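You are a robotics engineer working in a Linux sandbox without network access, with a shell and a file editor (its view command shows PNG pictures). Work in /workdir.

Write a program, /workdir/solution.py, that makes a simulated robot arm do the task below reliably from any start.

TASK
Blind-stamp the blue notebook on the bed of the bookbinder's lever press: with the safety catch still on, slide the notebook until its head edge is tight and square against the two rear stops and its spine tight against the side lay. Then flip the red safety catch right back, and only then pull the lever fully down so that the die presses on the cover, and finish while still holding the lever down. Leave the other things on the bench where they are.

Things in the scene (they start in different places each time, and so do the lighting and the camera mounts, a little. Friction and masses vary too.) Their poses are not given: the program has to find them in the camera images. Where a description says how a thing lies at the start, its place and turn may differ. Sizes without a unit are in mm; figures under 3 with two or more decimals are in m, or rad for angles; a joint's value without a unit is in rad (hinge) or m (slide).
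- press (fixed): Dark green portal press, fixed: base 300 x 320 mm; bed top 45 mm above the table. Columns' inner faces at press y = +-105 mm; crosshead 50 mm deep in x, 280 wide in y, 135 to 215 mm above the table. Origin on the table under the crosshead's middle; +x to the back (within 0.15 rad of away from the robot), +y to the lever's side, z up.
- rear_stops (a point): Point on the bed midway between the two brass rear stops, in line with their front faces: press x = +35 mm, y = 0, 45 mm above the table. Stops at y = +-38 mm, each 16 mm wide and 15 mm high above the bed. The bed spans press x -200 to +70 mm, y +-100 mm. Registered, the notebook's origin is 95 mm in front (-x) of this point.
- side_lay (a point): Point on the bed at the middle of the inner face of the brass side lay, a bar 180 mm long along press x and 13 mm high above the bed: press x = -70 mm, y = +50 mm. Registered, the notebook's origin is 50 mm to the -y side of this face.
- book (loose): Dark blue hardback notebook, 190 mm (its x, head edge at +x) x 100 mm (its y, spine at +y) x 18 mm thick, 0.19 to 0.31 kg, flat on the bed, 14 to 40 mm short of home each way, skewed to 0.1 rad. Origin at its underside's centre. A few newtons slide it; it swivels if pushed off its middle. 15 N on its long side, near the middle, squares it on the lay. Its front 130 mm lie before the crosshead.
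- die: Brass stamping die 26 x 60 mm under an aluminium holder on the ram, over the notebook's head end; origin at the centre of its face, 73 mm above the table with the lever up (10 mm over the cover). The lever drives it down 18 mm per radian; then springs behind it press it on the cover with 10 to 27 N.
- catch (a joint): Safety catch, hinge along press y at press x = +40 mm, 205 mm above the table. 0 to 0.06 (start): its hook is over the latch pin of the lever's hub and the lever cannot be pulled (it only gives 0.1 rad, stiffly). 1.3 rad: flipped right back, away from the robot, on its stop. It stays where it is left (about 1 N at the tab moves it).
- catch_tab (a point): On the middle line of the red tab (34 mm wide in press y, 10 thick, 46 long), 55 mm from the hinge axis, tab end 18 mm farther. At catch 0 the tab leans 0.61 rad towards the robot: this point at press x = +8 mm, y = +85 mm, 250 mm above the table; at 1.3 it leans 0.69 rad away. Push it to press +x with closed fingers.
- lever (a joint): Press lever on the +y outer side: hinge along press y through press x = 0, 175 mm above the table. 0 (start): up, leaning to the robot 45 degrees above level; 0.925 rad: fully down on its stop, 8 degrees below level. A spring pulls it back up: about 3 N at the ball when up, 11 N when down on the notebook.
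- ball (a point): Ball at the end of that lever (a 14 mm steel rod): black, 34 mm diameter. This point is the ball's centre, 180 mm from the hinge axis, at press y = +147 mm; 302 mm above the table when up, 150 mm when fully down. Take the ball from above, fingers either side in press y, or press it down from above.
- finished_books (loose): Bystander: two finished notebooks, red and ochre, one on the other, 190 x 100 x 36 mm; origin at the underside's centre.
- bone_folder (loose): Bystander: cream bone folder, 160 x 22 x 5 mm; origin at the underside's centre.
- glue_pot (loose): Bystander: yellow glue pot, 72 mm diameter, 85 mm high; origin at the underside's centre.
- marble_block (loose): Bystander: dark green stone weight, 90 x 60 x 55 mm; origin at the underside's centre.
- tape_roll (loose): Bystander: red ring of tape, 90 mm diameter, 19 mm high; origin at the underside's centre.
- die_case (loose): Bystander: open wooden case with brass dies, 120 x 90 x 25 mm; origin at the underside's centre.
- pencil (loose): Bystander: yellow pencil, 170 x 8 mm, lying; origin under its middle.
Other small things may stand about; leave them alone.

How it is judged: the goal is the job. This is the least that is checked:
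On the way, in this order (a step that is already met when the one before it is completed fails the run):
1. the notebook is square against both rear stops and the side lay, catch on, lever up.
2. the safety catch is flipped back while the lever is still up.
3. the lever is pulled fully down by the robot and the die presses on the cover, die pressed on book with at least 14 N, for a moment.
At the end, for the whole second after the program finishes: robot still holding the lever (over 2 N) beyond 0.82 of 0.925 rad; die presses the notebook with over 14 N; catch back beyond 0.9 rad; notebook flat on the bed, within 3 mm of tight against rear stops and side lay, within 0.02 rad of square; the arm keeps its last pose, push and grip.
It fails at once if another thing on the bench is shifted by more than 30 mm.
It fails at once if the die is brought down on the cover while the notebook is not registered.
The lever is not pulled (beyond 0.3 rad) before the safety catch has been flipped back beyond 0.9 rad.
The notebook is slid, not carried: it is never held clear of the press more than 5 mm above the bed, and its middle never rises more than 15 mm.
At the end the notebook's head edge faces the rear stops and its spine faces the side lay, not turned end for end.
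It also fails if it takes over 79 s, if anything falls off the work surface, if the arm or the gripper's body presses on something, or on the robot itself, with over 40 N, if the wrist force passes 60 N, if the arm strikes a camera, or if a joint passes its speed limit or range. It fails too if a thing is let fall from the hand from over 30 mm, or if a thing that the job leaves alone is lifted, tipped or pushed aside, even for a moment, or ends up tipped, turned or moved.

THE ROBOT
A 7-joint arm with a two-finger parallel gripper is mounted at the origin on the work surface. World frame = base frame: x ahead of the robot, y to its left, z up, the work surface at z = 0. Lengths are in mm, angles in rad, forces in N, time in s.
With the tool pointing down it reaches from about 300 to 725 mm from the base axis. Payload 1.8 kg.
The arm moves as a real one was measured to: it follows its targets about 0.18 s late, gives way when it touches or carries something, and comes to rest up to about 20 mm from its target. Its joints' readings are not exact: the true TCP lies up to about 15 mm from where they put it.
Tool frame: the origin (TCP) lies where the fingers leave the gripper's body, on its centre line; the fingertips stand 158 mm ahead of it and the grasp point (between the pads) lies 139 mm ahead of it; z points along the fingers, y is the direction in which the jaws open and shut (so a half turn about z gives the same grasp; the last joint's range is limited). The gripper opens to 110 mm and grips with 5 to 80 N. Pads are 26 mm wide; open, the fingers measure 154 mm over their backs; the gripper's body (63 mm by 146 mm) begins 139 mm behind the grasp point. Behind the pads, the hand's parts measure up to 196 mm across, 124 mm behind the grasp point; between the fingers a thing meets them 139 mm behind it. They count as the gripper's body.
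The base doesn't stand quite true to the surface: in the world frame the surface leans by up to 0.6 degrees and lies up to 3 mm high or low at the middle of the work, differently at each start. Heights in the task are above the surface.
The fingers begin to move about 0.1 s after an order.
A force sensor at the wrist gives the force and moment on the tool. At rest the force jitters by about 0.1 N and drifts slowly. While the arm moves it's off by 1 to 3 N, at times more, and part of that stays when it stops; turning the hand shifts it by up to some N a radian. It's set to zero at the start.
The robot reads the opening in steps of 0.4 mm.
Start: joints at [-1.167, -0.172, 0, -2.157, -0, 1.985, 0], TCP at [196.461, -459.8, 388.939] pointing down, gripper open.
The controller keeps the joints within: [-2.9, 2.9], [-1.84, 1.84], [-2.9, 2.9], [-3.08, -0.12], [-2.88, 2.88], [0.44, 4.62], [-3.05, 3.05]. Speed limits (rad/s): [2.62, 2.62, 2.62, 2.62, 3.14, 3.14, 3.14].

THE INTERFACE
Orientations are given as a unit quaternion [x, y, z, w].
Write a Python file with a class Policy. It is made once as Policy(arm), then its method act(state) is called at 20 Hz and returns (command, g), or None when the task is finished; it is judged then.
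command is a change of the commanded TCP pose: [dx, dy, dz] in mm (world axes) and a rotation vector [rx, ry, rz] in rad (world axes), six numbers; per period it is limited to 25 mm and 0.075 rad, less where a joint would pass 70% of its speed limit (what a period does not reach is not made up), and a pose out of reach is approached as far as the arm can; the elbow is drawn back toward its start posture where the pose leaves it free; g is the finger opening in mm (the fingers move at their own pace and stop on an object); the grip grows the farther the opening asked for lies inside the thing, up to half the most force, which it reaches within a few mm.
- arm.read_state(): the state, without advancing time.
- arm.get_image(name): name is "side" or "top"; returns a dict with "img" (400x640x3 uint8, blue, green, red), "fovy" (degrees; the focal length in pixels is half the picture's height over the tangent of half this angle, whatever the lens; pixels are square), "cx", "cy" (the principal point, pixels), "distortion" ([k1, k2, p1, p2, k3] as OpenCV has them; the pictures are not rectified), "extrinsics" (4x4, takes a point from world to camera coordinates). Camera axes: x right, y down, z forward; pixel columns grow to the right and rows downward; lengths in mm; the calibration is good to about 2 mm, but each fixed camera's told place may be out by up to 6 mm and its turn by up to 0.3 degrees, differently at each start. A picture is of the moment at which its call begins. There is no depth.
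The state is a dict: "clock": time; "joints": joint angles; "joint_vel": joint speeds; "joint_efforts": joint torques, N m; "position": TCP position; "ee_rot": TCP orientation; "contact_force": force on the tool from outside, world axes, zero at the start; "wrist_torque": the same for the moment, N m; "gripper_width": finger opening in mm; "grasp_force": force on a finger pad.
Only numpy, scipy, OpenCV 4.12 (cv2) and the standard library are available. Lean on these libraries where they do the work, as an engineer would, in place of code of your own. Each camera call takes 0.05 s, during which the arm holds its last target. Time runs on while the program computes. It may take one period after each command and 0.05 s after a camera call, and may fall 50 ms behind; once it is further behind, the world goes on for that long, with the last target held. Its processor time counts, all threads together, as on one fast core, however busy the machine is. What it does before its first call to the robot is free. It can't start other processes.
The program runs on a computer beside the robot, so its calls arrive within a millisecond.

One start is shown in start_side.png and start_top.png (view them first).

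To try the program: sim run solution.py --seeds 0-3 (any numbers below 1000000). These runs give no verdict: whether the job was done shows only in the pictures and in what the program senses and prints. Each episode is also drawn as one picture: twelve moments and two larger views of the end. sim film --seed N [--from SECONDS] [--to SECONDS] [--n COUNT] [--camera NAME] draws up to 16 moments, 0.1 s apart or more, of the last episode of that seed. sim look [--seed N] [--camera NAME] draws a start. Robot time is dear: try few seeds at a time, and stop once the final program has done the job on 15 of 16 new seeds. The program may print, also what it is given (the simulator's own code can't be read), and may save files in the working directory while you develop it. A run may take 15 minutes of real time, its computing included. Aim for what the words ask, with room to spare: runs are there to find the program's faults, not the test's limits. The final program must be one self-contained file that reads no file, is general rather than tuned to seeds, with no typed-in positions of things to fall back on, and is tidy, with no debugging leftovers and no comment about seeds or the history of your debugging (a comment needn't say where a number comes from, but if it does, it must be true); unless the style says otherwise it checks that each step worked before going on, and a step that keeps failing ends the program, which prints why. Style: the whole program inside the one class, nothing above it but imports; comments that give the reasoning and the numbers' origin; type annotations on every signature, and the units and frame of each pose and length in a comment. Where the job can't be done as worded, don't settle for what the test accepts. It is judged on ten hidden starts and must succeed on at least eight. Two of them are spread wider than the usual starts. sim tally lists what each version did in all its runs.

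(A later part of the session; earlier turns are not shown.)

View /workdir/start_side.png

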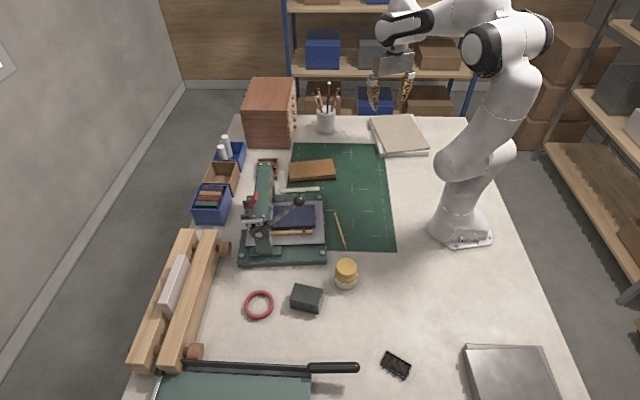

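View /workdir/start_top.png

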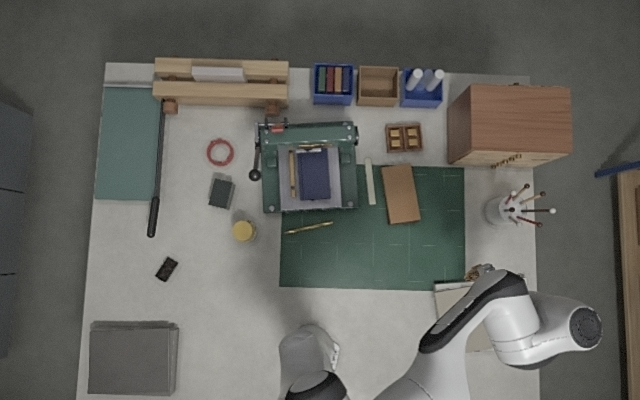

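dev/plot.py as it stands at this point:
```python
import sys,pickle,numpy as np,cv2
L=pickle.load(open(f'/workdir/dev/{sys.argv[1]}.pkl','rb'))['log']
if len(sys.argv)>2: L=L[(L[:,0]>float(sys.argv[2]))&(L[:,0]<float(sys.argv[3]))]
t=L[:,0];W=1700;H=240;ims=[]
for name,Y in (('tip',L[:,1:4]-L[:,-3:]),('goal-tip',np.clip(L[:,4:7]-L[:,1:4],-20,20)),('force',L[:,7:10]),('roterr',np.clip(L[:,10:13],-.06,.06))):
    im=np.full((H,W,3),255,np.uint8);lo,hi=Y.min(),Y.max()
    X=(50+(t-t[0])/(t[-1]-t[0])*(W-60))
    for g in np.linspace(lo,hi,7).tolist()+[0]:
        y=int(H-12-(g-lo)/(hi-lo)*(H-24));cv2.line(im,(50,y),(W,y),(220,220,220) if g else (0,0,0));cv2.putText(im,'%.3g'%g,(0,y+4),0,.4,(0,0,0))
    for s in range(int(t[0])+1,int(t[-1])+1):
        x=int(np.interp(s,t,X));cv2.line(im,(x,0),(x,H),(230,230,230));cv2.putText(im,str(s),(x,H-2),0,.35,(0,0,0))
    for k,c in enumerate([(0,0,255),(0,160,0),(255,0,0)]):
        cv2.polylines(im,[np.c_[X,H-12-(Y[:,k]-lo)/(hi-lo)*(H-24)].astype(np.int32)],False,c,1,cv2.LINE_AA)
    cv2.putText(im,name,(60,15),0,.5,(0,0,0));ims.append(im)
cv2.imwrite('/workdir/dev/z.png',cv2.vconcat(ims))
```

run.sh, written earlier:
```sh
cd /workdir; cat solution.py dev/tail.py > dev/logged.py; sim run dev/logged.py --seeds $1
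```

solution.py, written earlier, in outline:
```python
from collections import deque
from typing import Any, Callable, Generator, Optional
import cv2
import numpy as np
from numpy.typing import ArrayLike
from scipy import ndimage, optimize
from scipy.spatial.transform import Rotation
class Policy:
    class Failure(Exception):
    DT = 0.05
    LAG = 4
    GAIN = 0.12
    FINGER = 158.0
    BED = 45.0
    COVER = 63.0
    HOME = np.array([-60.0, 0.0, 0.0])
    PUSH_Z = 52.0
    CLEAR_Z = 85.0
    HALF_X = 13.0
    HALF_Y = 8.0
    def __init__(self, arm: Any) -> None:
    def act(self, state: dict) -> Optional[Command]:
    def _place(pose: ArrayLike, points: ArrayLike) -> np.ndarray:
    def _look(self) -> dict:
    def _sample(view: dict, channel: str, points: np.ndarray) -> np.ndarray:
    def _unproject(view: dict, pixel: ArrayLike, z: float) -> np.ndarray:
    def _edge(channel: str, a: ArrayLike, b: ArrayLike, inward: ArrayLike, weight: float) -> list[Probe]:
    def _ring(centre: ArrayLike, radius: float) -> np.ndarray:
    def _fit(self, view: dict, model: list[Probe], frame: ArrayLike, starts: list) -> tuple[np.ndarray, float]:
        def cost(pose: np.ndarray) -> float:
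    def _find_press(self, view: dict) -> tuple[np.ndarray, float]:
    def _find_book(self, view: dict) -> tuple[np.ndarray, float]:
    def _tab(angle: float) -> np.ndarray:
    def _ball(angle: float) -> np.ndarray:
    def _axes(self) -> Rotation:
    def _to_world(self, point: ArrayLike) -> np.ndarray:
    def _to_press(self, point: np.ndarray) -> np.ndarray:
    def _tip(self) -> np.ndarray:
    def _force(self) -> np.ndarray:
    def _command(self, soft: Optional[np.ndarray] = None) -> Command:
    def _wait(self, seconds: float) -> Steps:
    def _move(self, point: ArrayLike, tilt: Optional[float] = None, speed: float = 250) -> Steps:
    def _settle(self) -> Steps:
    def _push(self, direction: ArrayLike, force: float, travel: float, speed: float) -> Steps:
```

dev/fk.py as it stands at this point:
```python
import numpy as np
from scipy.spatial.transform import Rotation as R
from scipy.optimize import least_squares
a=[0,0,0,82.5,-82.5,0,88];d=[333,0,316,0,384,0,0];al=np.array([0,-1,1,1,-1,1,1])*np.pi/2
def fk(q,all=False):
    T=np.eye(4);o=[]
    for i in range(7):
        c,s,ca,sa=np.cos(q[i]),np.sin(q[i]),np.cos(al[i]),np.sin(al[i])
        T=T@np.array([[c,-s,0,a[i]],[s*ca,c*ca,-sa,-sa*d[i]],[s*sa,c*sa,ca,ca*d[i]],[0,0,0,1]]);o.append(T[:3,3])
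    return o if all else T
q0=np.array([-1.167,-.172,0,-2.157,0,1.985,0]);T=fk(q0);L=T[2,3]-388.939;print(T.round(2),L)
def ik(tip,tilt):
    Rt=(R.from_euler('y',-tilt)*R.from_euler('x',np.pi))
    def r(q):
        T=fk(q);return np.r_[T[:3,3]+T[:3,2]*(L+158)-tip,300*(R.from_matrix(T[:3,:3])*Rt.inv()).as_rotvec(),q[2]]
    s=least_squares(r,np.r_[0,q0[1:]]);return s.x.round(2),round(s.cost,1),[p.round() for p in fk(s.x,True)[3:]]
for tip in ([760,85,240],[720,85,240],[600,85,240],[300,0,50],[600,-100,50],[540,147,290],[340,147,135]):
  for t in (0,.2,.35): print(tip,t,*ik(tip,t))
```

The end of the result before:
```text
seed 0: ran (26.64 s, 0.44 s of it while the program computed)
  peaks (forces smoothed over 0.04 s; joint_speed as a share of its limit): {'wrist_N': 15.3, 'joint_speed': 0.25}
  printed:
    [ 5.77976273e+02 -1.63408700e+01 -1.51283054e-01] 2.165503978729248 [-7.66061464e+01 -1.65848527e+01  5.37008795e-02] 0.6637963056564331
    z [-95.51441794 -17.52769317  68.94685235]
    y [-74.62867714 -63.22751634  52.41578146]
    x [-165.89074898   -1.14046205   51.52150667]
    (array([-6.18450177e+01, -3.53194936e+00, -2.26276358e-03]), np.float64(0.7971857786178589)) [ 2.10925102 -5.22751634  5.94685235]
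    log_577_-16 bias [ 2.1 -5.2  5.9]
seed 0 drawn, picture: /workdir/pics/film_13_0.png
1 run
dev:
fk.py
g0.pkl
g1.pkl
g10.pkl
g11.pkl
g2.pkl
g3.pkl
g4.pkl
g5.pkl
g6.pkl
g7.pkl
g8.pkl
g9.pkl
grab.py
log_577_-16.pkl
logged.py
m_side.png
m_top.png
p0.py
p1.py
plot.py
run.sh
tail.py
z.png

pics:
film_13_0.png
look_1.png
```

```bash
cd /workdir; python3 dev/plot.py log_577_-16
```

View /workdir/dev/z.png

View /workdir/pics/film_13_0.png

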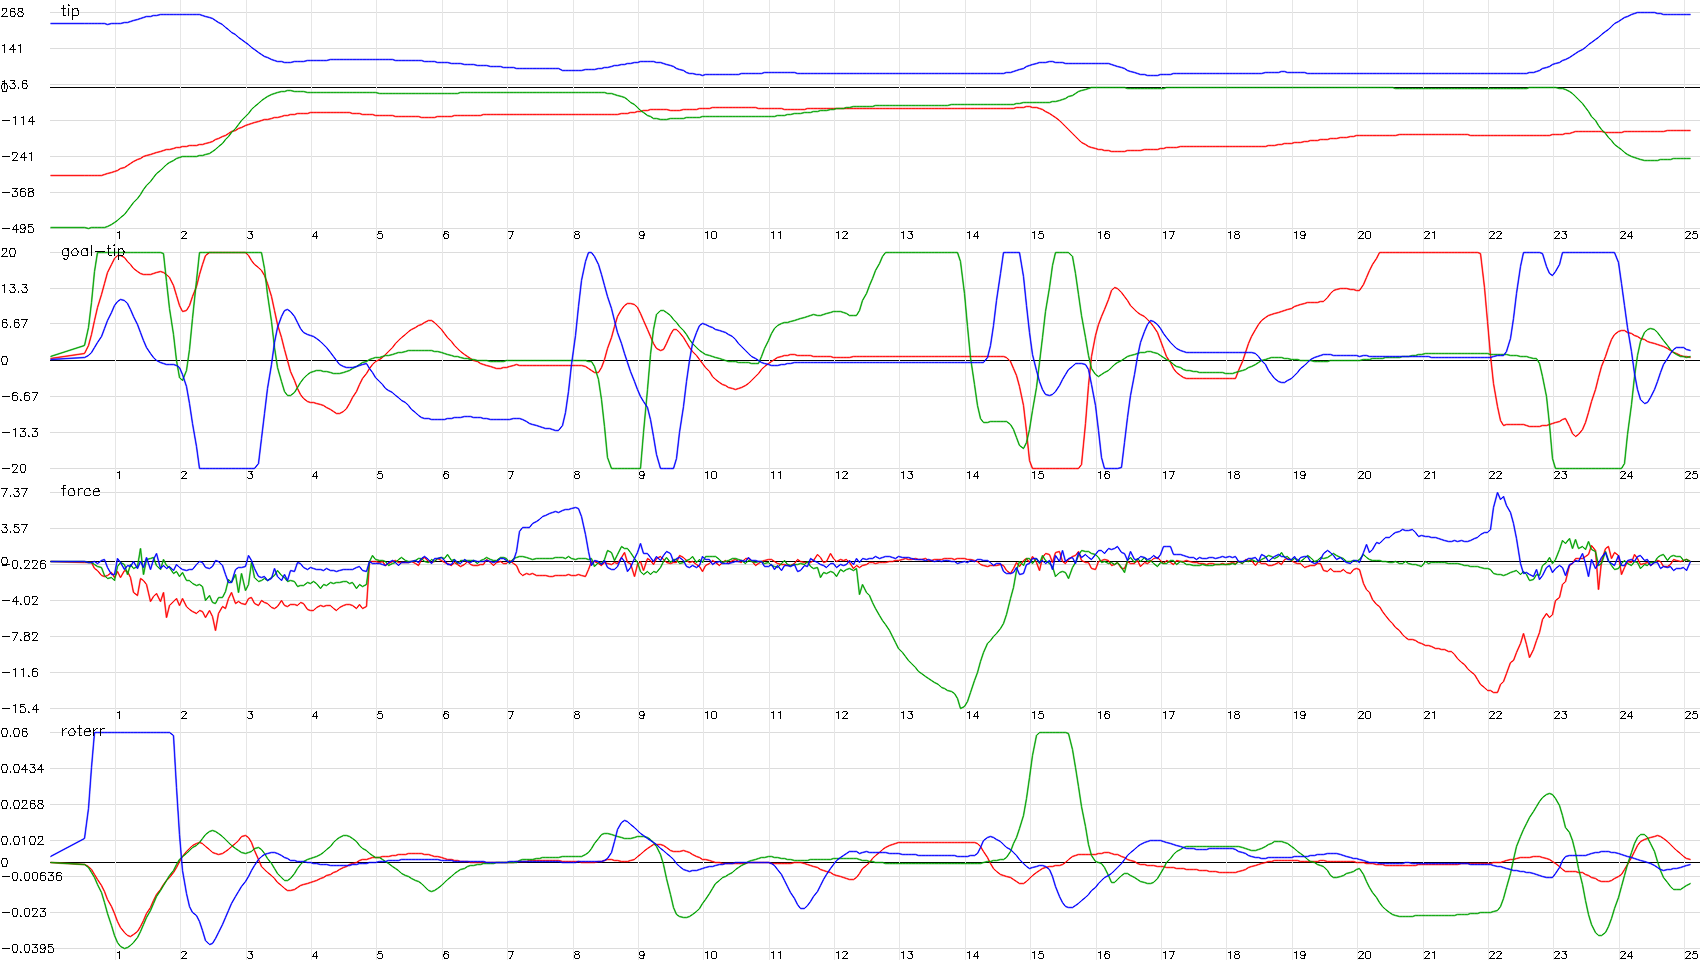

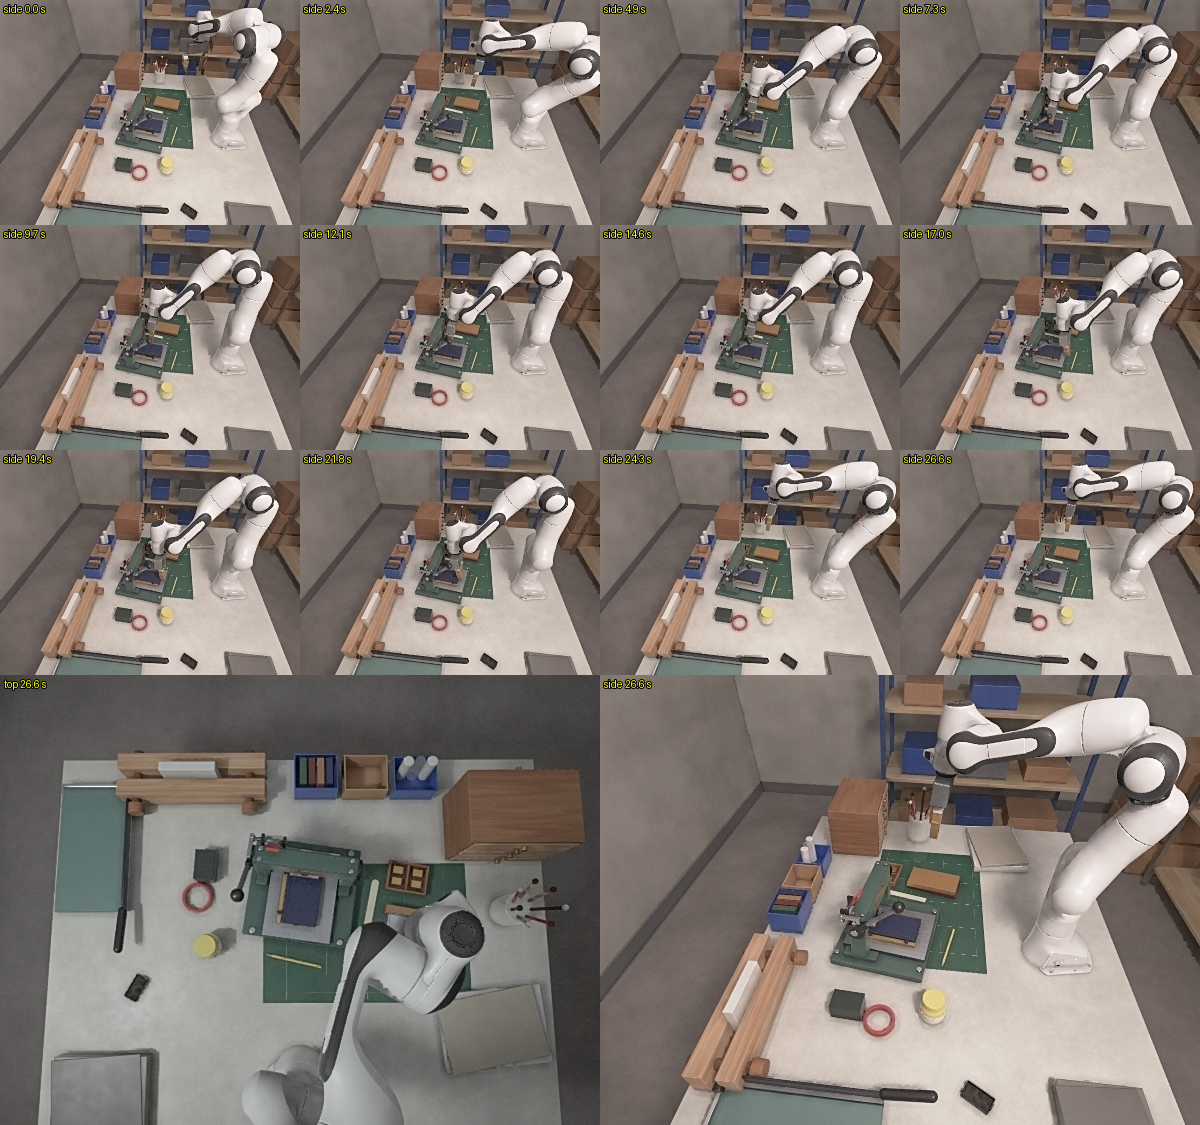

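```bash
cd /workdir; cat > dev/a.py <<'E'
import pickle,numpy as np,cv2,sys
sys.path.insert(0,'/workdir');sys.path.insert(0,'/workdir/dev')
from fk import fk,L as LL
from solution import Policy
d=pickle.load(open('dev/log_577_-16.pkl','rb'));L=d['log']
P=np.array([(lambda T:T[:3,3]+T[:3,2]*LL)(fk(q)) for q in L[:,15:22]])
C=np.array([196.461,-459.8,388.939])+np.cumsum(L[:,22:25],0)
np.set_printoptions(precision=1,suppress=True,linewidth=200)
for i in list(range(0,100,3))+list(range(150,300,3)): print('%.2f'%L[i,0],C[i],P[i],C[i-4]-P[i],L[i,7:10])
v=d['views'][-1];p=d['press']
X,Y=np.meshgrid(np.arange(0,-220,-.5),np.arange(110,-110,-.5),indexing='ij')
pts=Policy._place(p,np.c_[X.ravel(),Y.ravel(),np.full(X.size,63)])
o=[]
for ch,a,b in (('light',-3,120),('blue',.5,250),('green',.3,500)):
    im=np.clip((Policy._sample(v,ch,pts).reshape(X.shape)+a)*b,0,255).astype(np.uint8);im=cv2.cvtColor(im,cv2.COLOR_GRAY2BGR)
    cv2.rectangle(im,(120,0),(320,310),(0,0,255));o.append(im)
cv2.imwrite('dev/z.png',cv2.hconcat(o))
E
sed -i 's/^for tip in/if __name__=="__main__":\n for tip in/; s/;print(T.round(2),L)//' dev/fk.py; python3 dev/a.py
```

View /workdir/dev/z.png

```text
0.00 [ 196.8 -459.1  389. ] [ 196.8 -460.5  384. ] [181.3 215.1  47.3] [0. 0. 0.]
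0.63 [ 202.1 -449.5  390.4] [ 196.8 -460.5  384. ] [181.  215.2  47.7] [-0.1 -0.1 -0.1]
0.78 [ 213.4 -428.3  393.5] [ 199.1 -459.4  383.9] [0.6 5.5 5.8] [-1.4 -0.6  0.1]
0.93 [ 229.3 -395.8  398.5] [ 208.6 -450.8  383.7] [ 0.4 14.1  8.6] [-1.1 -1.7 -1.3]
1.08 [ 247.5 -355.9  405. ] [ 225.8 -428.   386.2] [-2.2 20.3 10.4] [-1.7 -0.  -0. ]
1.23 [ 265.5 -314.6  411.4] [ 247.4 -392.1  393.4] [-6.  22.4  9.4] [-1.7 -0.3 -0.5]
1.38 [ 281.8 -277.2  416.1] [ 268.4 -348.6  402.7] [-8.8 20.4  6.7] [-1.8  1.4  0. ]
1.53 [ 296.1 -247.8  418.8] [ 285.5 -304.6  410.7] [-8.9 15.7  4. ] [-4.1  0.3 -0.8]
1.68 [ 307.8 -228.6  420.1] [ 298.1 -266.9  415.5] [-6.5 10.4  2.6] [-4.2 -0.8 -0.7]
1.83 [ 316.  -220.3  420.3] [ 307.2 -239.7  417.5] [-3.   5.9  2.3] [-4.6 -0.6 -0.5]
1.98 [ 320.  -221.4  419.3] [ 314.7 -224.8  417.8] [-0.9  2.9  2.5] [-4.6 -1.5 -0.6]
2.13 [ 327.8 -215.8  412.1] [ 319.1 -220.4  417.4] [-0.3 -0.3  2.7] [-5.  -2.  -0.8]
2.28 [ 342.  -199.1  397.1] [ 322.2 -219.9  415. ] [2.3 0.9 0.4] [-5.1 -2.4  0. ]
2.43 [ 362.  -171.1  375. ] [ 331.2 -212.6  405.4] [ 5.4  6.7 -2.4] [-5.2 -3.6 -0.7]
2.58 [ 385.1 -135.7  348.6] [ 349.3 -191.5  387.1] [ 5.5 10.  -4.1] [-5.4 -3.7  0. ]
2.73 [408.1 -98.7 321. ] [ 372.9 -157.2  362.4] [ 4.3  9.3 -4.7] [-3.8 -1.9 -2.1]
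2.88 [429.2 -65.3 295.4] [ 396.2 -117.8  335. ] [ 4.4  6.9 -4.9] [-4.1 -3.2 -0.6]
3.03 [447.2 -38.5 274.3] [416.6 -80.7 308.4] [ 5.9  5.  -4.8] [-3.9 -2.4  0.7]
3.18 [460.8 -20.5 259.9] [432.8 -49.6 283.2] [ 8.8  3.1 -2.5] [-4.6 -2.1 -1.5]
3.33 [468.9 -12.8 254.7] [444.8 -27.6 262.6] [12.   2.2  1.2] [-4.4 -2.  -2. ]
3.48 [471.1 -13.5 256.8] [455.7 -15.5 250.9] [11.2  1.3  4.5] [-4.7 -0.9 -1.5]
3.63 [471. -15. 260.] [463.6 -11.9 247.7] [ 7.1 -1.2  8.2] [-4.7 -2.1 -2. ]
3.78 [469.1 -16.1 262.8] [467.5 -14.  250.1] [ 3.8 -0.4  8.8] [-4.6 -2.6 -0. ]
3.93 [466.4 -16.4 264.7] [468.9 -16.3 252.1] [1.  0.5 9.9] [-5.  -2.2 -0.8]
4.08 [463.6 -16.2 266.2] [469.  -17.  252.9] [-1.7  0.6 11.3] [-4.9 -2.3 -0.8]
4.23 [460.7 -16.1 267.3] [469.3 -16.6 254.5] [-4.7  0.3 11.2] [-4.6 -2.5 -0.7]
4.38 [457.7 -16.1 267.6] [469.6 -16.1 256.8] [-7.9 -0.  10.2] [-5.1 -2.2 -1.1]
4.53 [454.9 -16.3 267.3] [468.4 -15.9 258.1] [-9.7 -0.2  9.5] [-4.5 -2.1 -0.8]
4.68 [452.9 -16.4 266.9] [465.6 -16.1 257.9] [-9.8 -0.1  9.5] [-4.9 -2.9 -0.6]
4.83 [452.  -16.5 266.6] [462.8 -16.4 257.5] [-9.4 -0.   9.5] [-4.7 -2.3 -1. ]
4.98 [451.9 -16.4 263.8] [461.  -16.5 257.2] [-8.8  0.1  9.4] [ 0.   0.2 -0.2]
5.13 [452.2 -16.4 261. ] [459.9 -16.6 256.5] [-8.1  0.1  8.3] [-0.4 -0.  -0.4]
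5.28 [452.9 -16.3 258.3] [458.5 -16.6 255.1] [-6.5  0.2  6.9] [ 0.1 -0.  -0.1]
5.43 [454.2 -16.2 255.5] [457.1 -16.6 253.8] [-4.5  0.3  5.4] [-0.1  0.1 -0.1]
7.98 [459.1 -15.9 228.4] [461.8 -16.4 225.7] [-2.4  0.5 -3.3] [-1.5  0.4  5.6]
8.13 [458.8 -15.9 240.8] [461.8 -16.4 225.8] [-2.7  0.6 -0.7] [-1.4  0.3  4.8]
8.28 [458.5 -15.8 249.3] [462.2 -16.4 227.3] [-3.3  0.6  9.3] [ 0.1  0.3 -0.3]
8.43 [458.8 -23.1 254.4] [462.5 -16.5 231.8] [-3.9  0.6 15.7] [-0.3 -0.1 -0.2]
8.58 [460.8 -42.6 258.6] [461.6 -18.4 238. ] [-3.1 -0.7 14.5] [-0.2  1.  -0.8]
8.73 [464.  -69.3 260.6] [461.7 -28.7 244.6] [-1.8 -6.2 12.9] [0.5 1.6 0.4]
8.88 [467.3 -94.7 260.5] [463.2 -50.1 249.8] [ -0.4 -10.   10.4] [-0.2  1.  -0.6]
9.03 [ 470.2 -109.   258.6] [463.7 -78.4 254.4] [ 2.6 -8.6  6.3] [ 0.  -1.   1.9]
9.18 [ 472.3 -109.9  252.7] [ 464.9 -101.7  255.5] [ 4.5 -4.2  3.9] [ 0.2 -1.4  0.5]
9.33 [ 473.9 -107.7  237.2] [ 467.2 -110.1  252. ] [ 4.5 -0.1  3.9] [ 0.6 -0.6  0.2]
9.48 [ 475.1 -105.2  221.9] [ 467.4 -109.2  242.4] [6.1 0.6 0.4] [-0.2 -0.   0.9]
9.63 [ 476.1 -103.3  216.2] [ 468.9 -107.3  228.6] [ 5.8  1.4 -2.3] [ 0.7 -0.1  0.4]
9.78 [ 476.1 -102.1  215. ] [ 471.9 -105.6  215.3] [4.  1.7 1.7] [-0.1  0.2 -0.5]
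9.93 [ 475.3 -101.4  216.6] [ 473.9 -104.2  208.8] [2.4 1.8 6.3] [-0.5  0.3 -0.3]
10.08 [ 473.9 -101.   218.9] [ 475.2 -103.8  208.8] [0.5 2.2 7.1] [-0.2  0.6  0.2]
10.23 [ 472.1 -100.6  220.9] [ 476.3 -103.6  209.4] [-1.9  2.5  8.7] [-0.3  0.3  0. ]
10.38 [ 470.  -100.3  222.7] [ 476.8 -103.4  210.1] [-4.   2.7 10.1] [-0.2  0.1 -0.2]
10.53 [ 467.9 -100.1  224. ] [ 476.6 -103.2  211.8] [-5.9  2.8 10.3] [0.1 0.2 0. ]
10.68 [ 466.1 -100.   224.6] [ 475.2 -102.9  213.6] [-6.6  2.7 10. ] [0.3 0.1 0.4]
10.83 [ 465.1 -100.1  224.7] [ 473.1 -102.4  214.9] [-6.4  2.3  9.6] [-0.2  0.1  0. ]
10.98 [465.5 -95.6 224.5] [ 471.3 -102.   215.6] [-5.9  1.9  9.1] [ 0.2 -0.1 -0.4]
11.13 [466.3 -91.2 224.2] [ 470.5 -100.2  215.7] [-5.2  3.1  8.9] [-0.2 -0.6 -0.3]
11.28 [467.4 -86.8 223.9] [470.8 -96.4 215.5] [-4.8  3.8  8.8] [-0.4 -0.3 -0.4]
11.43 [468.4 -82.4 223.7] [471.4 -92.5 215.3] [-4.4  4.3  8.7] [ 0.2 -0.3 -1. ]
11.58 [469.4 -78.  223.5] [472.1 -88.9 215.3] [-4.   5.1  8.5] [-0.  -0.  -0.5]
11.73 [470.4 -73.6 223.4] [472.8 -84.8 215.3] [-3.7  5.3  8.3] [ 0.8 -0.6 -0.1]
11.88 [471.4 -69.2 223.2] [473.5 -80.8 215.3] [-3.4  5.7  8.1] [ 0.  -1.2 -0.6]
12.03 [472.3 -64.8 223. ] [474.2 -76.9 215.3] [-3.1  6.2  7.9] [ 0.  -1.5 -0.6]
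12.18 [473.2 -60.3 222.8] [474.9 -72.2 215.3] [-3.   5.9  7.8] [ 0.2 -0.8 -0.3]
12.33 [474.1 -55.9 222.7] [475.6 -67.4 215.3] [-2.7  5.6  7.6] [-0.4 -0.7  0.4]
12.48 [475.  -51.5 222.5] [475.7 -66.  215.2] [-2.   8.6  7.5] [-0.3 -3.2  0.3]
12.63 [476.  -47.1 222.4] [475.9 -65.  215.2] [-1.2 12.   7.4] [-0.2 -4.9  0.5]
12.78 [476.9 -43.2 222.2] [476.  -64.3 215.2] [-0.3 15.7  7.2] [-0.1 -6.6  0.5]
12.93 [477.6 -40.1 222.1] [476.  -63.8 215.2] [ 0.5 19.3  7.1] [ 0.1 -8.5  0.4]
13.08 [478.3 -37.7 221.9] [476.1 -63.6 215.2] [ 1.3 22.5  6.9] [  0.4 -10.    0.5]
13.23 [478.8 -35.9 221.8] [476.1 -63.5 215.2] [ 2.  25.   6.8] [  0.3 -11.1   0.2]
13.38 [479.3 -34.5 221.7] [476.1 -63.4 215.2] [ 2.6 27.   6.6] [  0.3 -12.1   0.1]
13.53 [479.8 -33.4 221.5] [476.1 -63.3 215.2] [ 3.1 28.4  6.5] [  0.3 -12.7   0.1]
13.68 [480.2 -32.7 221.4] [476.1 -63.3 215.2] [ 3.6 29.5  6.3] [  0.3 -13.3   0.1]
13.83 [481.1 -29.  221.2] [476.1 -63.2 215.2] [ 4.  30.3  6.2] [  0.3 -13.9  -0. ]
13.98 [480.7 -33.6 221.1] [476.1 -63.1 215.2] [ 4.7 33.2  6.1] [  0.3 -15.3   0. ]
14.13 [479.5 -42.9 220.9] [476.1 -63.3 215.2] [ 4.8 32.2  5.9] [  0.1 -12.5   0.1]
14.28 [479.  -48.2 220.8] [476.  -64.2 215.2] [ 3.9 24.4  5.8] [-0.3 -9.5  0.2]
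14.43 [478.9 -51.  227.4] [475.8 -65.5 215.2] [ 3.3 18.1  5.6] [-0.4 -7.9 -0.4]
14.58 [478.6 -54.9 242.6] [475.7 -66.2 215.3] [ 3.2 16.4  8.6] [-0.3 -6.5 -1. ]
14.73 [478.  -58.8 256.5] [477.  -65.4 219. ] [ 1.7 11.7 18.1] [-0.7 -2.7 -1.1]
14.88 [474.5 -61.9 262.3] [480.4 -61.6 232.1] [-2.1  4.1 20.5] [ 0.1 -0.4 -1.2]
15.03 [462.3 -58.2 264.7] [480.9 -60.9 246.4] [-4.3 -0.6 14.3] [ 0.5 -0.2  0.3]
15.18 [443.6 -46.8 263.9] [474.6 -60.7 253.4] [-7.4  0.4 11. ] [0.4 0.6 0.1]
15.33 [420.9 -29.  261.7] [463.1 -56.7 255. ] [-12.6   5.3   9.4] [-0.1 -0.4 -0.8]
```

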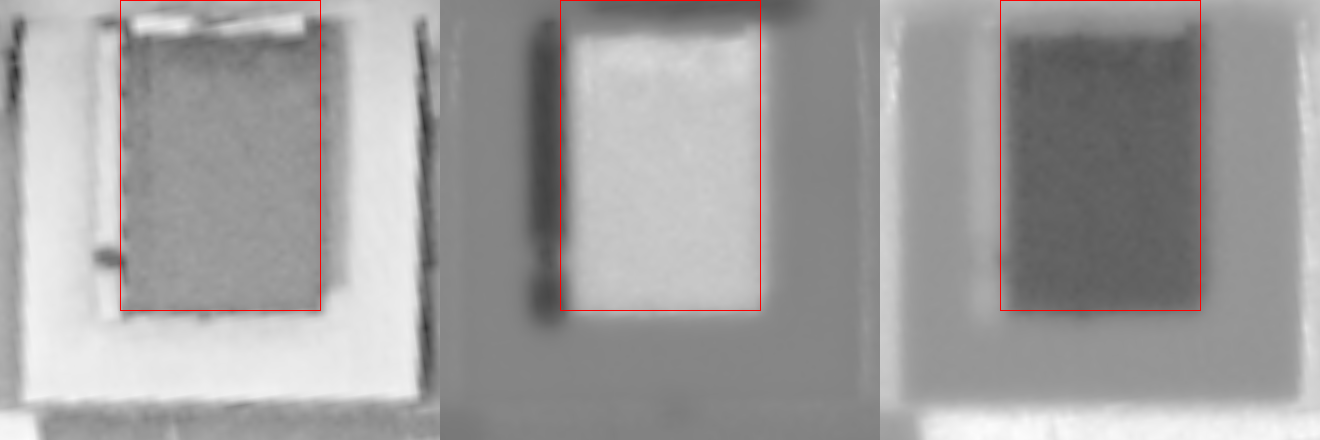

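```bash
cd /workdir; cat > solution.py <<'E'
from collections import deque
from typing import Any, Generator, Optional

import cv2
import numpy as np
from numpy.typing import ArrayLike
from scipy import ndimage, optimize
from scipy.spatial.transform import Rotation


class Policy:
    """Registers the notebook in the lever press, flips the catch and holds the lever down.

    The top camera finds the press and the notebook. Camera and arm together may be
    some 25 mm out, so the first moves leave wide berths, and the three contacts that
    the job needs anyway (cover, side lay, rear stops) then calibrate the arm against
    the press. The camera checks the notebook and the catch before the lever is touched.

    Units are mm, rad, N and s throughout. Frames:
      world  the robot's base frame.
      press  origin on the table under the crosshead, +x to the back, +y to the lever.
      book   origin at the notebook's centre, +x to its head, +y to its spine;
             z is left as in the press frame.
    A planar pose is (x mm, y mm, yaw rad). The "tip" is the point midway between the
    fingertips. The jaws always open along press y; "tilt" (rad) swings the fingers
    from straight down towards press +x.
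    """

    Command = tuple[np.ndarray, float]     # TCP step (mm, rad, world axes), opening (mm)
    Steps = Generator[Command, None, Any]  # a motion: yields one command per period
    Probe = tuple[str, np.ndarray, float]  # colour map, N x 3 model points (mm), weight

    class Failure(Exception):
        """A step did not work; the message says why."""

    # From the task's description.
    PERIOD = 0.05                       # s
    TIME_LIMIT = 79.0                   # s
    FINGER = np.array([0, 0, 158.0])    # mm, tool frame: TCP to tip
    GRASP_DEPTH = 19.0                  # mm, grasp point (139 mm from the TCP) to tip
    BED = 45.0                          # mm, press z
    COVER = 63.0                        # mm, press z: the bed plus the notebook's 18 mm
    HALF_LENGTH = 95.0                  # mm, book x
    HALF_WIDTH = 50.0                   # mm, book y
    HOME = np.array([-60.0, 0.0, 0.0])  # planar pose of the registered notebook, press frame
    CATCH_BACK = 1.3                    # rad
    LEVER_DOWN = 0.925                  # rad
    LEVER_LENGTH = 180.0                # mm

    # Tip to the face of the closed fingers that pushes, mm along press x and y:
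    # half a pad's width, and about one fingertip's thickness.
    FINGER_FACE = np.array([13.0, 8.0])

    PUSH_Z = 53.0                 # mm, press z of the tip: about half way up the notebook's edge
    CLEAR_Z = 88.0                # mm, press z of the tip when it passes over the notebook
    PARK = (-150.0, -250.0, 260.0)  # mm, press frame: the tip, with the arm out of the camera's way
    SIDE_TILT = 0.15              # rad: keeps the hand's body away from the crosshead
    TAIL_TILT = -0.12             # rad: keeps the elbow off its limit when the press stands near
    CATCH_TILT = 0.3              # rad: brings the catch within reach when the press stands far
    MAX_BIAS = 30.0               # mm: the arm's 15 and the camera's 13 at worst, rounded up

    # The arm lags, sags and sticks, so a PI loop trims the commands. It compares the
    # reading with the goal of LAG periods ago, so that mere lag is not corrected.
    LAG = 5
    KP, KI, KI_TURN = 0.5, 0.12, 0.06  # per period

    def __init__(self, arm: Any) -> None:
        self.arm = arm
        self.state = arm.read_state()
        self.press = np.zeros(3)  # planar pose of the press in the world, as the camera sees it
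        self.bias = np.zeros(3)   # mm, press axes: the tip as the arm reads it minus the true tip
        self.tare = np.zeros(3)   # N, world axes: the force read with nothing touched
        self.opening = 0.0        # mm
        self.goal, self.goal_rot = self._reading()  # tip (mm) and tool orientation, world
        self.past = deque([(self.goal, self.goal_rot)] * self.LAG, self.LAG)
        self.error = np.zeros(3)  # mm, world axes: the last period's tracking error
        self.script = self._job()

    def act(self, state: dict) -> Optional[Command]:
        self.state = state
        try:
            if state["clock"] > self.TIME_LIMIT - 1.2:
                raise self.Failure("out of time")
            # No step needs over 20 N; 35 N is short of the 40 N that counts as a crash.
            if np.linalg.norm(self._force()) > 35:
                raise self.Failure("the hand met an unexpected obstacle")
            return next(self.script, None)
        except self.Failure as why:
            print(f"Stopped at {state['clock']:.1f} s: {why}.")
            return None

    # ------------------------------------------------------------------ the job

    def _job(self) -> Steps:
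        view = self._look()
        self.press = self._find_press(view)
        book = self._find_book(view)
        yield from self._move(self.PARK, self.SIDE_TILT)
        yield from self._register_book(book)
        yield from self._flip_catch()
        yield from self._grasp_ball()
        yield from self._pull_lever()

    def _register_book(self, book: np.ndarray) -> Steps:
        """Slide the notebook home from the planar pose `book` (press frame)."""
        yield from self._touch_cover(book)
        # The lay comes first: until the notebook is on it, its head may miss one stop.
        # The berths (mm) are wide as long as the axis has not been calibrated.
        yield from self._push_to_lay(book, berth=32, slant=0.0)
        book = np.array([book[0], 0.0, 0.0])
        for _ in range(3):
            yield from self._push_to_stops(book, berth=32)
            # Sliding along the lay can open a gap again.
            yield from self._push_to_lay(self.HOME, berth=14, slant=0.15)
            book = self._find_book((yield from self._park_and_look()))
            if self._is_registered(book):
                return
            yield from self._move([book[0] - 120, -60, 130])
        raise self.Failure(f"the notebook stays {(book - self.HOME).round(3)} (mm, mm, rad) from home")

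    def _is_registered(self, book: np.ndarray) -> bool:
        """Whether the planar pose `book` (press frame) is home, inside the job's 3 mm and 0.02 rad."""
        off = book - self.HOME
        print("book off", off.round(3))
        return bool(np.all(np.abs(off) < [2.5, 2.5, 0.016]))

    def _touch_cover(self, book: np.ndarray) -> Steps:
        """Calibrate height on the cover of the notebook at planar pose `book` (press frame)."""
        x, y, _ = self._place(book, [-25, 0, 0])  # mm: middle of the part before the crosshead
        yield from self._move([x, y, self.COVER + self.MAX_BIAS + 8])
        yield from self._settle()
        if not (yield from self._push([0, 0, -1], force=4.5, travel=2 * self.MAX_BIAS + 10, speed=25)):
            raise self.Failure("the fingers did not find the notebook's cover")
        self._calibrate(2, self.COVER)
        yield from self._release([0, 0, -1])
        yield from self._move([x, y, self.CLEAR_Z])

    def _push_to_lay(self, book: np.ndarray, berth: float, slant: float) -> Steps:
        """Push the notebook at planar pose `book` (press frame) by its fore edge onto the lay.

        The fingers come down `berth` mm from the edge. The push leans `slant` rad
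        towards the stops, so that friction cannot drag the notebook off them.
        """
        # 10 mm in front of the middle hardly swivels it and is further from the crosshead.
        x, y, _ = self._place(book, [-10, -self.HALF_WIDTH, 0])
        way = np.array([np.sin(slant), np.cos(slant), 0])
        start = [x, y - self.FINGER_FACE[1], 0] - way * berth
        yield from self._slide_book(start, way, self.SIDE_TILT, 1, self.HOME[1] - self.HALF_WIDTH)

    def _push_to_stops(self, book: np.ndarray, berth: float) -> Steps:
        """Push the notebook at planar pose `book` (press frame) by its tail onto the stops.

        The fingers come down `berth` mm from the edge.
        """
        # A little off the middle (mm), so that the head swivels towards the lay, not away.
        start = np.array([book[0] - self.HALF_LENGTH - self.FINGER_FACE[0] - berth, -6, 0])
        way = np.array([1.0, 0, 0])
        yield from self._slide_book(start, way, self.TAIL_TILT, 0, self.HOME[0] - self.HALF_LENGTH)

    def _slide_book(self, start: np.ndarray, way: np.ndarray, tilt: float, axis: int, edge: float) -> Steps:
        """Come down at `start` (mm, press x and y), push along the unit vector `way`, go up again.

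        Once home, the pushed edge is at `edge` mm on press `axis`, which calibrates that axis.
        """
        yield from self._move([*start[:2], self.CLEAR_Z], tilt)
        yield from self._move([*start[:2], self.PUSH_Z], speed=35)
        yield from self._settle()
        if self._tip()[2] > self.COVER - 4:
            raise self.Failure("the fingers could not get down beside the notebook")
        # The force goes on rising for the arm's lag, to about the 15 N that squares the notebook.
        if not (yield from self._push(way, force=12, travel=120, speed=35)):
            raise self.Failure("the notebook met no resistance")
        self._calibrate(axis, edge - self.FINGER_FACE[axis])
        yield from self._release(way)
        yield from self._move([*(self._tip() - 4 * way)[:2], self.CLEAR_Z])

    def _flip_catch(self) -> Steps:
        # mm, press frame: before the tab, 25 mm over the crosshead and about 20 mm
        # under the tab's end, both when it is on and when it is right back.
        start = np.array([-45.0, self._tab(0)[1], 240.0])
        way = np.array([1.0, 0, 0])
        for _ in range(2):
            yield from self._move(start - 10 * way, self.CATCH_TILT)
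            yield from self._settle()
            # The tab moves at 1 N, so 5 N means its stop, met at about press x = 50 mm.
            yield from self._push(way, force=5, travel=125, speed=45)
            print("catch tip", self._tip())
            yield from self._release(way)
            yield from self._move(start + [0, 0, 15])
            view = yield from self._park_and_look()
            angle = self._catch_angle(view)
            print("catch", angle)
            if not self._is_registered(self._find_book(view)):
                raise self.Failure("the notebook has moved off its stops")
            if angle > self.CATCH_BACK - 0.25:
                return
        raise self.Failure(f"the catch went back only {angle:.2f} rad")

    def _grasp_ball(self) -> Steps:
        grasp = self._ball(0) - [0, 0, self.GRASP_DEPTH]  # mm, press frame: the tip
        above = grasp + [0, 0, 65]                        # the tip 29 mm over the ball's top
        for _ in range(2):
            self.opening = 80.0
            yield from self._move(above - [0, 100, 0], 0.0)
            yield from self._move(above)
            yield from self._move(grasp, speed=60)
            yield from self._settle()
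            # The loop is off across the jaws, so that the ball can centre the hand.
            self.opening = 20.0
            for _ in range(24):
                yield self._command(yielding=[[0, 1, 0]])
            print("grasp", self.state["gripper_width"], self.state["grasp_force"], self._force(), self._tip() - grasp)
            if abs(self.state["gripper_width"] - 34) < 5 and self.state["grasp_force"] > 15:
                return
            self.opening = 80.0
            yield from self._wait(0.8)
            yield from self._move(above)
        raise self.Failure("the fingers did not get hold of the ball")

    def _pull_lever(self) -> Steps:
        """Lead the ball along its arc until the lever is on its stop, and stay there."""
        grip = self._tip() - self._ball(0)  # mm, press axes: ball to tip
        lead = 0.0                          # rad: the lever angle asked for
        while True:
            ball = self._tip() - grip
            angle = np.pi / 4 - np.arctan2(ball[2] - 175, -ball[0])
            tangent = (self._ball(angle + 0.01) - self._ball(angle - 0.01)) / (0.02 * self.LEVER_LENGTH)
            load = -self._force() @ tangent
            if self.state["gripper_width"] < 25:
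                raise self.Failure("the ball slipped from the fingers")
            # The lever takes 11 N when down, so 17 N means that it is on its stop.
            if load > 17 or lead > self.LEVER_DOWN + 0.5:
                break
            # The arm is soft, so the goal has to run ahead of the ball, and past the stop.
            step = (0.3 if angle < self.LEVER_DOWN - 0.15 else 0.15) * self.PERIOD
            shift = self._ball(lead + step) - self._ball(lead)
            lead += step
            # The hand gives way across the arc, at 2 mm/s per N, not to strain the hinge.
            shift += 2.0 * self.PERIOD * (self._force() + load * tangent)
            self.goal = self.goal + self._axes().apply(shift)
            yield self._command(yielding=np.eye(3))
        for _ in range(10):
            yield self._command(yielding=np.eye(3))
        print("lever", angle, load, lead, self._force(), self.state["gripper_width"])
        if angle < self.LEVER_DOWN - 0.07 or load < 14:
            raise self.Failure(f"the lever is at {angle:.2f} rad under {load:.0f} N, not on its stop")
        print(f"Done: holding the lever down at {angle:.2f} rad.")

    # ----------------------------------------------------------------- geometry

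    @staticmethod
    def _tab(angle: float) -> np.ndarray:
        """The catch's tab point (mm, press frame) at catch `angle` (rad)."""
        return np.array([40 + 55 * np.sin(angle - 0.61), 85, 205 + 55 * np.cos(angle - 0.61)])

    def _ball(self, angle: float) -> np.ndarray:
        """The ball's centre (mm, press frame) at lever `angle` (rad)."""
        rise = np.pi / 4 - angle
        return np.array([-self.LEVER_LENGTH * np.cos(rise), 147, 175 + self.LEVER_LENGTH * np.sin(rise)])

    @staticmethod
    def _place(pose: ArrayLike, points: ArrayLike) -> np.ndarray:
        """Take `points` (mm) from a frame at planar `pose` to the frame that pose is given in."""
        return Rotation.from_rotvec([0, 0, pose[2]]).apply(points) + [pose[0], pose[1], 0]

    def _axes(self) -> Rotation:
        """The rotation from press axes to world axes."""
        return Rotation.from_rotvec([0, 0, self.press[2]])

    def _to_press(self, point: np.ndarray) -> np.ndarray:
        """Take a point as the arm reads it (mm, world) to the press frame (mm)."""
        return self._axes().inv().apply(point - [*self.press[:2], 0]) - self.bias

    def _reading(self) -> tuple[np.ndarray, Rotation]:
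        """The tip (mm, world) and the tool's orientation, as the arm reads them."""
        rot = Rotation.from_quat(self.state["ee_rot"])
        return self.state["position"] + rot.apply(self.FINGER), rot

    def _tip(self) -> np.ndarray:
        """The tip (mm, press frame)."""
        return self._to_press(self._reading()[0])

    def _force(self) -> np.ndarray:
        """The force on the tool (N, press axes)."""
        return self._axes().inv().apply(self.state["contact_force"] - self.tare)

    def _calibrate(self, axis: int, true: float) -> None:
        """Learn from a contact that the tip is at `true` mm on press `axis`."""
        self.bias[axis] += self._tip()[axis] - true
        print("cal", axis, self.bias.round(1), self._force().round(1), round(self.state["clock"], 1))
        if abs(self.bias[axis]) > self.MAX_BIAS:
            raise self.Failure(f"contact came {self.bias[axis]:.0f} mm from its place in press {'xyz'[axis]}")

    # ------------------------------------------------------------------- motion

    def _command(self, yielding: ArrayLike = ()) -> Command:
        """The command that follows the goal for one period.

        Along the orthonormal press directions in `yielding` the PI loop is off, and
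        so is the orientation's: there the arm acts as the spring that it is.
        """
        tip, rot = self._reading()
        (due, due_rot), (last, last_rot) = self.past[0], self.past[-1]
        self.past.append((self.goal, self.goal_rot))
        error = due - tip
        trim = self.KP * (error - self.error) + self.KI * error
        self.error = error
        turn = (self.goal_rot * last_rot.inv()).as_rotvec()
        if len(yielding):
            ways = self._axes().apply(yielding)
            trim -= ways.T @ ways @ trim
        else:
            turn += self.KI_TURN * (due_rot * rot.inv()).as_rotvec()
        # The arm turns about its TCP; the TCP is moved so that it turns about the tip.
        finger = last_rot.apply(self.FINGER)
        swing = Rotation.from_rotvec(turn).apply(finger) - finger
        return np.r_[self.goal - last + trim - swing, turn], self.opening

    def _wait(self, seconds: float) -> Steps:
        for _ in range(round(seconds / self.PERIOD)):
            yield self._command()

    def _move(self, point: ArrayLike, tilt: Optional[float] = None, speed: float = 250) -> Steps:
        """Take the tip straight to `point` (mm, press frame) at a mean `speed` (mm/s) at most.

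        The hand turns to `tilt` (rad) on the way, if one is given.
        """
        start, start_rot = self.goal, self.goal_rot
        shift, turn = self._place(self.press, point + self.bias) - start, np.zeros(3)
        if tilt is not None:
            turn = (self._axes() * Rotation.from_euler("xy", [np.pi, -tilt]) * start_rot.inv()).as_rotvec()
        distance = np.linalg.norm(shift)
        # A half cosine; this keeps it under 750 mm/s^2 and 1.1 rad/s.
        seconds = max(distance / speed, np.sqrt(distance / 150), np.linalg.norm(turn) / 0.7)
        for phase in np.linspace(0, np.pi, int(seconds / self.PERIOD) + 2)[1:]:
            share = (1 - np.cos(phase)) / 2
            self.goal = start + share * shift
            self.goal_rot = Rotation.from_rotvec(share * turn) * start_rot
            yield self._command()

    def _settle(self) -> Steps:
        """Wait, 1.3 s at most, for the tip to be within 2.5 mm of its goal; then tare the force."""
        yield from self._wait(0.3)
        for _ in range(20):
            if np.linalg.norm(self._reading()[0] - self.goal) < 2.5:
                break
            yield self._command()
        self.tare = self.state["contact_force"]

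    def _push(self, way: ArrayLike, force: float, travel: float, speed: float) -> Steps:
        """Advance along the unit vector `way` (press axes) at `speed` (mm/s) until `force` (N).

        Returns False if the tip goes `travel` mm without meeting that force.
        """
        start, pressed = self._tip(), 0
        while pressed < 2:  # two readings running, as single ones can be spikes
            if (self._tip() - start) @ way > travel:
                return False
            pressed = pressed + 1 if -self._force() @ way > force else 0
            self.goal = self.goal + self._axes().apply(way) * speed * self.PERIOD
            yield self._command(yielding=[way])
        for _ in range(self.LAG):
            yield self._command(yielding=[way])
        return True

    def _release(self, way: ArrayLike) -> Steps:
        """Back off from a push along `way` (press axes), so that the next move drags nothing."""
        back = -self._axes().apply(way)
        start = self._reading()[0]
        for _ in range(40):
            if (self._reading()[0] - start) @ back > 3 and -self._force() @ way < 3:
                break
            self.goal = self.goal + back * 50 * self.PERIOD  # 50 mm/s
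            yield self._command(yielding=[way])
        else:
            raise self.Failure("the fingers did not come free")
        # Re-seat the goal on the tip before the PI loop takes this axis back.
        slack = back * (self.error @ back)
        self.goal, self.error = self.goal - slack, self.error - slack
        self.past = deque([(tip - slack, rot) for tip, rot in self.past], self.LAG)

    def _park_and_look(self) -> Steps:
        """Take the arm out of the camera's way and return a view."""
        yield from self._move(self.PARK)
        yield from self._wait(0.2)
        return self._look()

    # ------------------------------------------------------------------- vision

    def _look(self) -> dict:
        """The top camera's calibration and colour maps, from three frames against the noise.

        Differences of logarithms are colour ratios, which shade and exposure hardly change.
        """
        shots = [self.arm.get_image("top") for _ in range(3)]
        shot = shots[0]
        b, g, r = np.log(np.mean([s["img"] for s in shots], 0, np.float32) + 8).transpose(2, 0, 1)
        focal = len(r) / 2 / np.tan(np.radians(shot["fovy"]) / 2)  # pixels
        return {"red": r - g, "green": g - (r + b) / 2, "blue": b - (r + g) / 2, "light": (r + g + b) / 3,
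                "matrix": np.array([[focal, 0, shot["cx"]], [0, focal, shot["cy"]], [0, 0, 1]]),
                "distortion": np.asarray(shot["distortion"]),
                "from_world": np.asarray(shot["extrinsics"]),
                "to_world": np.linalg.inv(shot["extrinsics"])}

    @staticmethod
    def _sample(view: dict, colour: str, points: np.ndarray) -> np.ndarray:
        """The values of a colour map where `points` (N x 3, mm, world) appear."""
        seen = points @ view["from_world"][:3, :3].T + view["from_world"][:3, 3]
        pixels = cv2.projectPoints(seen, np.zeros(3), np.zeros(3), view["matrix"], view["distortion"])[0]
        return ndimage.map_coordinates(view[colour], pixels[:, 0, ::-1].T, order=1, mode="nearest")

    @staticmethod
    def _unproject(view: dict, pixel: ArrayLike, z: float) -> np.ndarray:
        """The point (mm, world) at height `z` (mm) that appears at `pixel` (column, row)."""
        ray = cv2.undistortPoints(np.array([[pixel]], float), view["matrix"], view["distortion"]).ravel()
        eye, ray = view["to_world"][:3, 3], view["to_world"][:3, :3] @ [*ray, 1]
        return eye + ray * (z - eye[2]) / ray[2]

    @staticmethod
    def _edge(colour: str, a: ArrayLike, b: ArrayLike, inward: ArrayLike, weight: float) -> list[Probe]:
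        """Probes for the step in a colour across the edge from `a` to `b`, `inward` either side (all mm)."""
        line = np.linspace(a, b, 25)
        return [(colour, line + inward, weight), (colour, line - inward, -weight)]

    @staticmethod
    def _ring(centre: np.ndarray, radius: float) -> np.ndarray:
        """Points on a level circle (mm, in the frame of `centre`)."""
        turn = np.linspace(0, 2 * np.pi, 16, endpoint=False)
        return centre + radius * np.c_[np.cos(turn), np.sin(turn), np.zeros_like(turn)]

    def _fit(self, view: dict, model: list[Probe], frame: np.ndarray, starts: list) -> tuple[np.ndarray, float]:
        """The planar pose that scores `model` highest, refined from the best of `starts`, and its score.

        Poses are given in a frame that stands at planar pose `frame` in the world.
        """
        def cost(pose: np.ndarray) -> float:
            world = [*self._place(frame, [pose[0], pose[1], 0])[:2], frame[2] + pose[2]]
            return -sum(weight * self._sample(view, colour, self._place(world, points)).mean()
                        for colour, points, weight in model)

        start = np.array(min(starts, key=cost), float)
        simplex = start + np.vstack([np.zeros(3), np.diag([4, 4, 0.03])])
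        best = optimize.minimize(cost, start, method="Nelder-Mead",
                                 options={"initial_simplex": simplex, "xatol": 0.02, "fatol": 1e-4})
        return best.x, -best.fun

    def _find_press(self, view: dict) -> np.ndarray:
        """The planar pose of the press in the world."""
        # mm, press frame. The weights favour the bed's edges, level with the notebook.
        bed = self.BED
        model = [*self._edge("red", [-190, 100, bed], [-70, 100, bed], [0, -3, 0], 4),    # grey bed on green
                 *self._edge("red", [-190, -100, bed], [-70, -100, bed], [0, 3, 0], 4),
                 *self._edge("green", [-200, -90, bed], [-200, 90, bed], [3, 0, 0], -3),
                 *self._edge("blue", [-150, 62, 58], [-30, 62, 58], [0, -6, 0], -1.5),    # the lay's outer edge
                 ("red", self._ring(self._tab(0), 7), 0.7),
                 ("light", self._ring(self._ball(0), 13), -0.2),                          # black ball
                 ("light", self._ring(self._ball(0), 21), 0.2),
                 ("green", np.linspace([-15, -120, 215], [-15, 40, 215], 25), 2)]         # the crosshead's top
        # Each of the reddest spots of the tab's size (about 10 pixels) is tried as the tab.
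        spots = cv2.GaussianBlur(view["red"], (0, 0), 2.5) - cv2.GaussianBlur(view["red"], (0, 0), 8)
        peaks = np.argwhere(spots == ndimage.maximum_filter(spots, 15))
        starts = []
        for row, column in peaks[np.argsort(-spots[tuple(peaks.T)])[:12]]:
            tab = self._unproject(view, [column, row], self._tab(0)[2])
            for yaw in np.linspace(-0.4, 0.4, 21):
                starts.append([*(tab - self._place([0, 0, yaw], self._tab(0)))[:2], yaw])
        pose, score = self._fit(view, model, np.zeros(3), starts)
        print("press", pose.round(3), round(score, 2))
        if score < 1.0:
            raise self.Failure("the press is not to be seen")
        return pose

    def _find_book(self, view: dict) -> np.ndarray:
        """The planar pose of the notebook in the press frame."""
        # The spine is not used, as the brass beside it bleeds into its colour. Where the
        # camera sees a side face, the outline is that face's foot and not the cover's edge.
        eye = self._axes().inv().apply(view["to_world"][:3, 3] - [*self.press[:2], 0])  # mm, press frame
        x, y = -self.HALF_LENGTH, -self.HALF_WIDTH
        tail_z = self.BED if eye[0] < self.HOME[0] + x else self.COVER
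        side_z = self.BED if eye[1] < self.HOME[1] + y else self.COVER
        model = [*self._edge("blue", [x + 7, y, side_z], [25, y, side_z], [0, 3, 0], 1),  # mm, book frame
                 *self._edge("blue", [x, y + 7, tail_z], [x, -y - 12, tail_z], [3, 0, 0], 1),
                 ("blue", np.linspace([x + 15, 0, self.COVER], [20, 0, self.COVER], 25), 1)]
        short = range(0, 61, 6)  # mm short of home
        starts = [self.HOME - [dx, dy, yaw] for dx in short for dy in short for yaw in (-0.1, 0, 0.1)]
        pose, score = self._fit(view, model, self.press, starts)
        print("book", pose.round(3), round(score, 2))
        if score < 0.25:
            raise self.Failure("the notebook is not to be seen on the bed")
        return pose

    def _catch_angle(self, view: dict) -> float:
        """The catch's angle (rad): where along its arc the tab shows reddest."""
        angles = np.linspace(-0.2, self.CATCH_BACK + 0.3, 91)
        redness = [self._sample(view, "red", self._place(self.press, self._ring(self._tab(angle), 9))).mean()
                   for angle in angles]
        return float(angles[np.argmax(redness)])
E
bash dev/run.sh 0-0
```

```text
seed 0: stopped at 0.15 s: the program stopped with an error, or used up its computing time (0.15 s)
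  peaks (forces smoothed over 0.04 s; joint_speed as a share of its limit): {'wrist_N': 0.05, 'joint_speed': 0.0}
  printed:
    Traceback (most recent call last):
      File "/workdir/dev/logged.py", line 510, in act
        s.log.append(np.r_[st['clock'],s._tip()+s.bias,s._to_press(s.goal)+s.bias,s._force(),(s.rot*Rotation.from_quat(st['ee_rot']).inv()).as_rotvec(),st['gripper_width'],st['grasp_force'],st['joints'],r[0] if r else np.zeros(6),s.bias])
                                                                                              ^^^^^
    AttributeError: 'Policy' object has no attribute 'rot'
    press [ 5.77976e+02 -1.63410e+01 -1.51000e-01] 2.17
    book [-7.5609e+01 -1.6494e+01  4.9000e-02] 0.54
1 run
```

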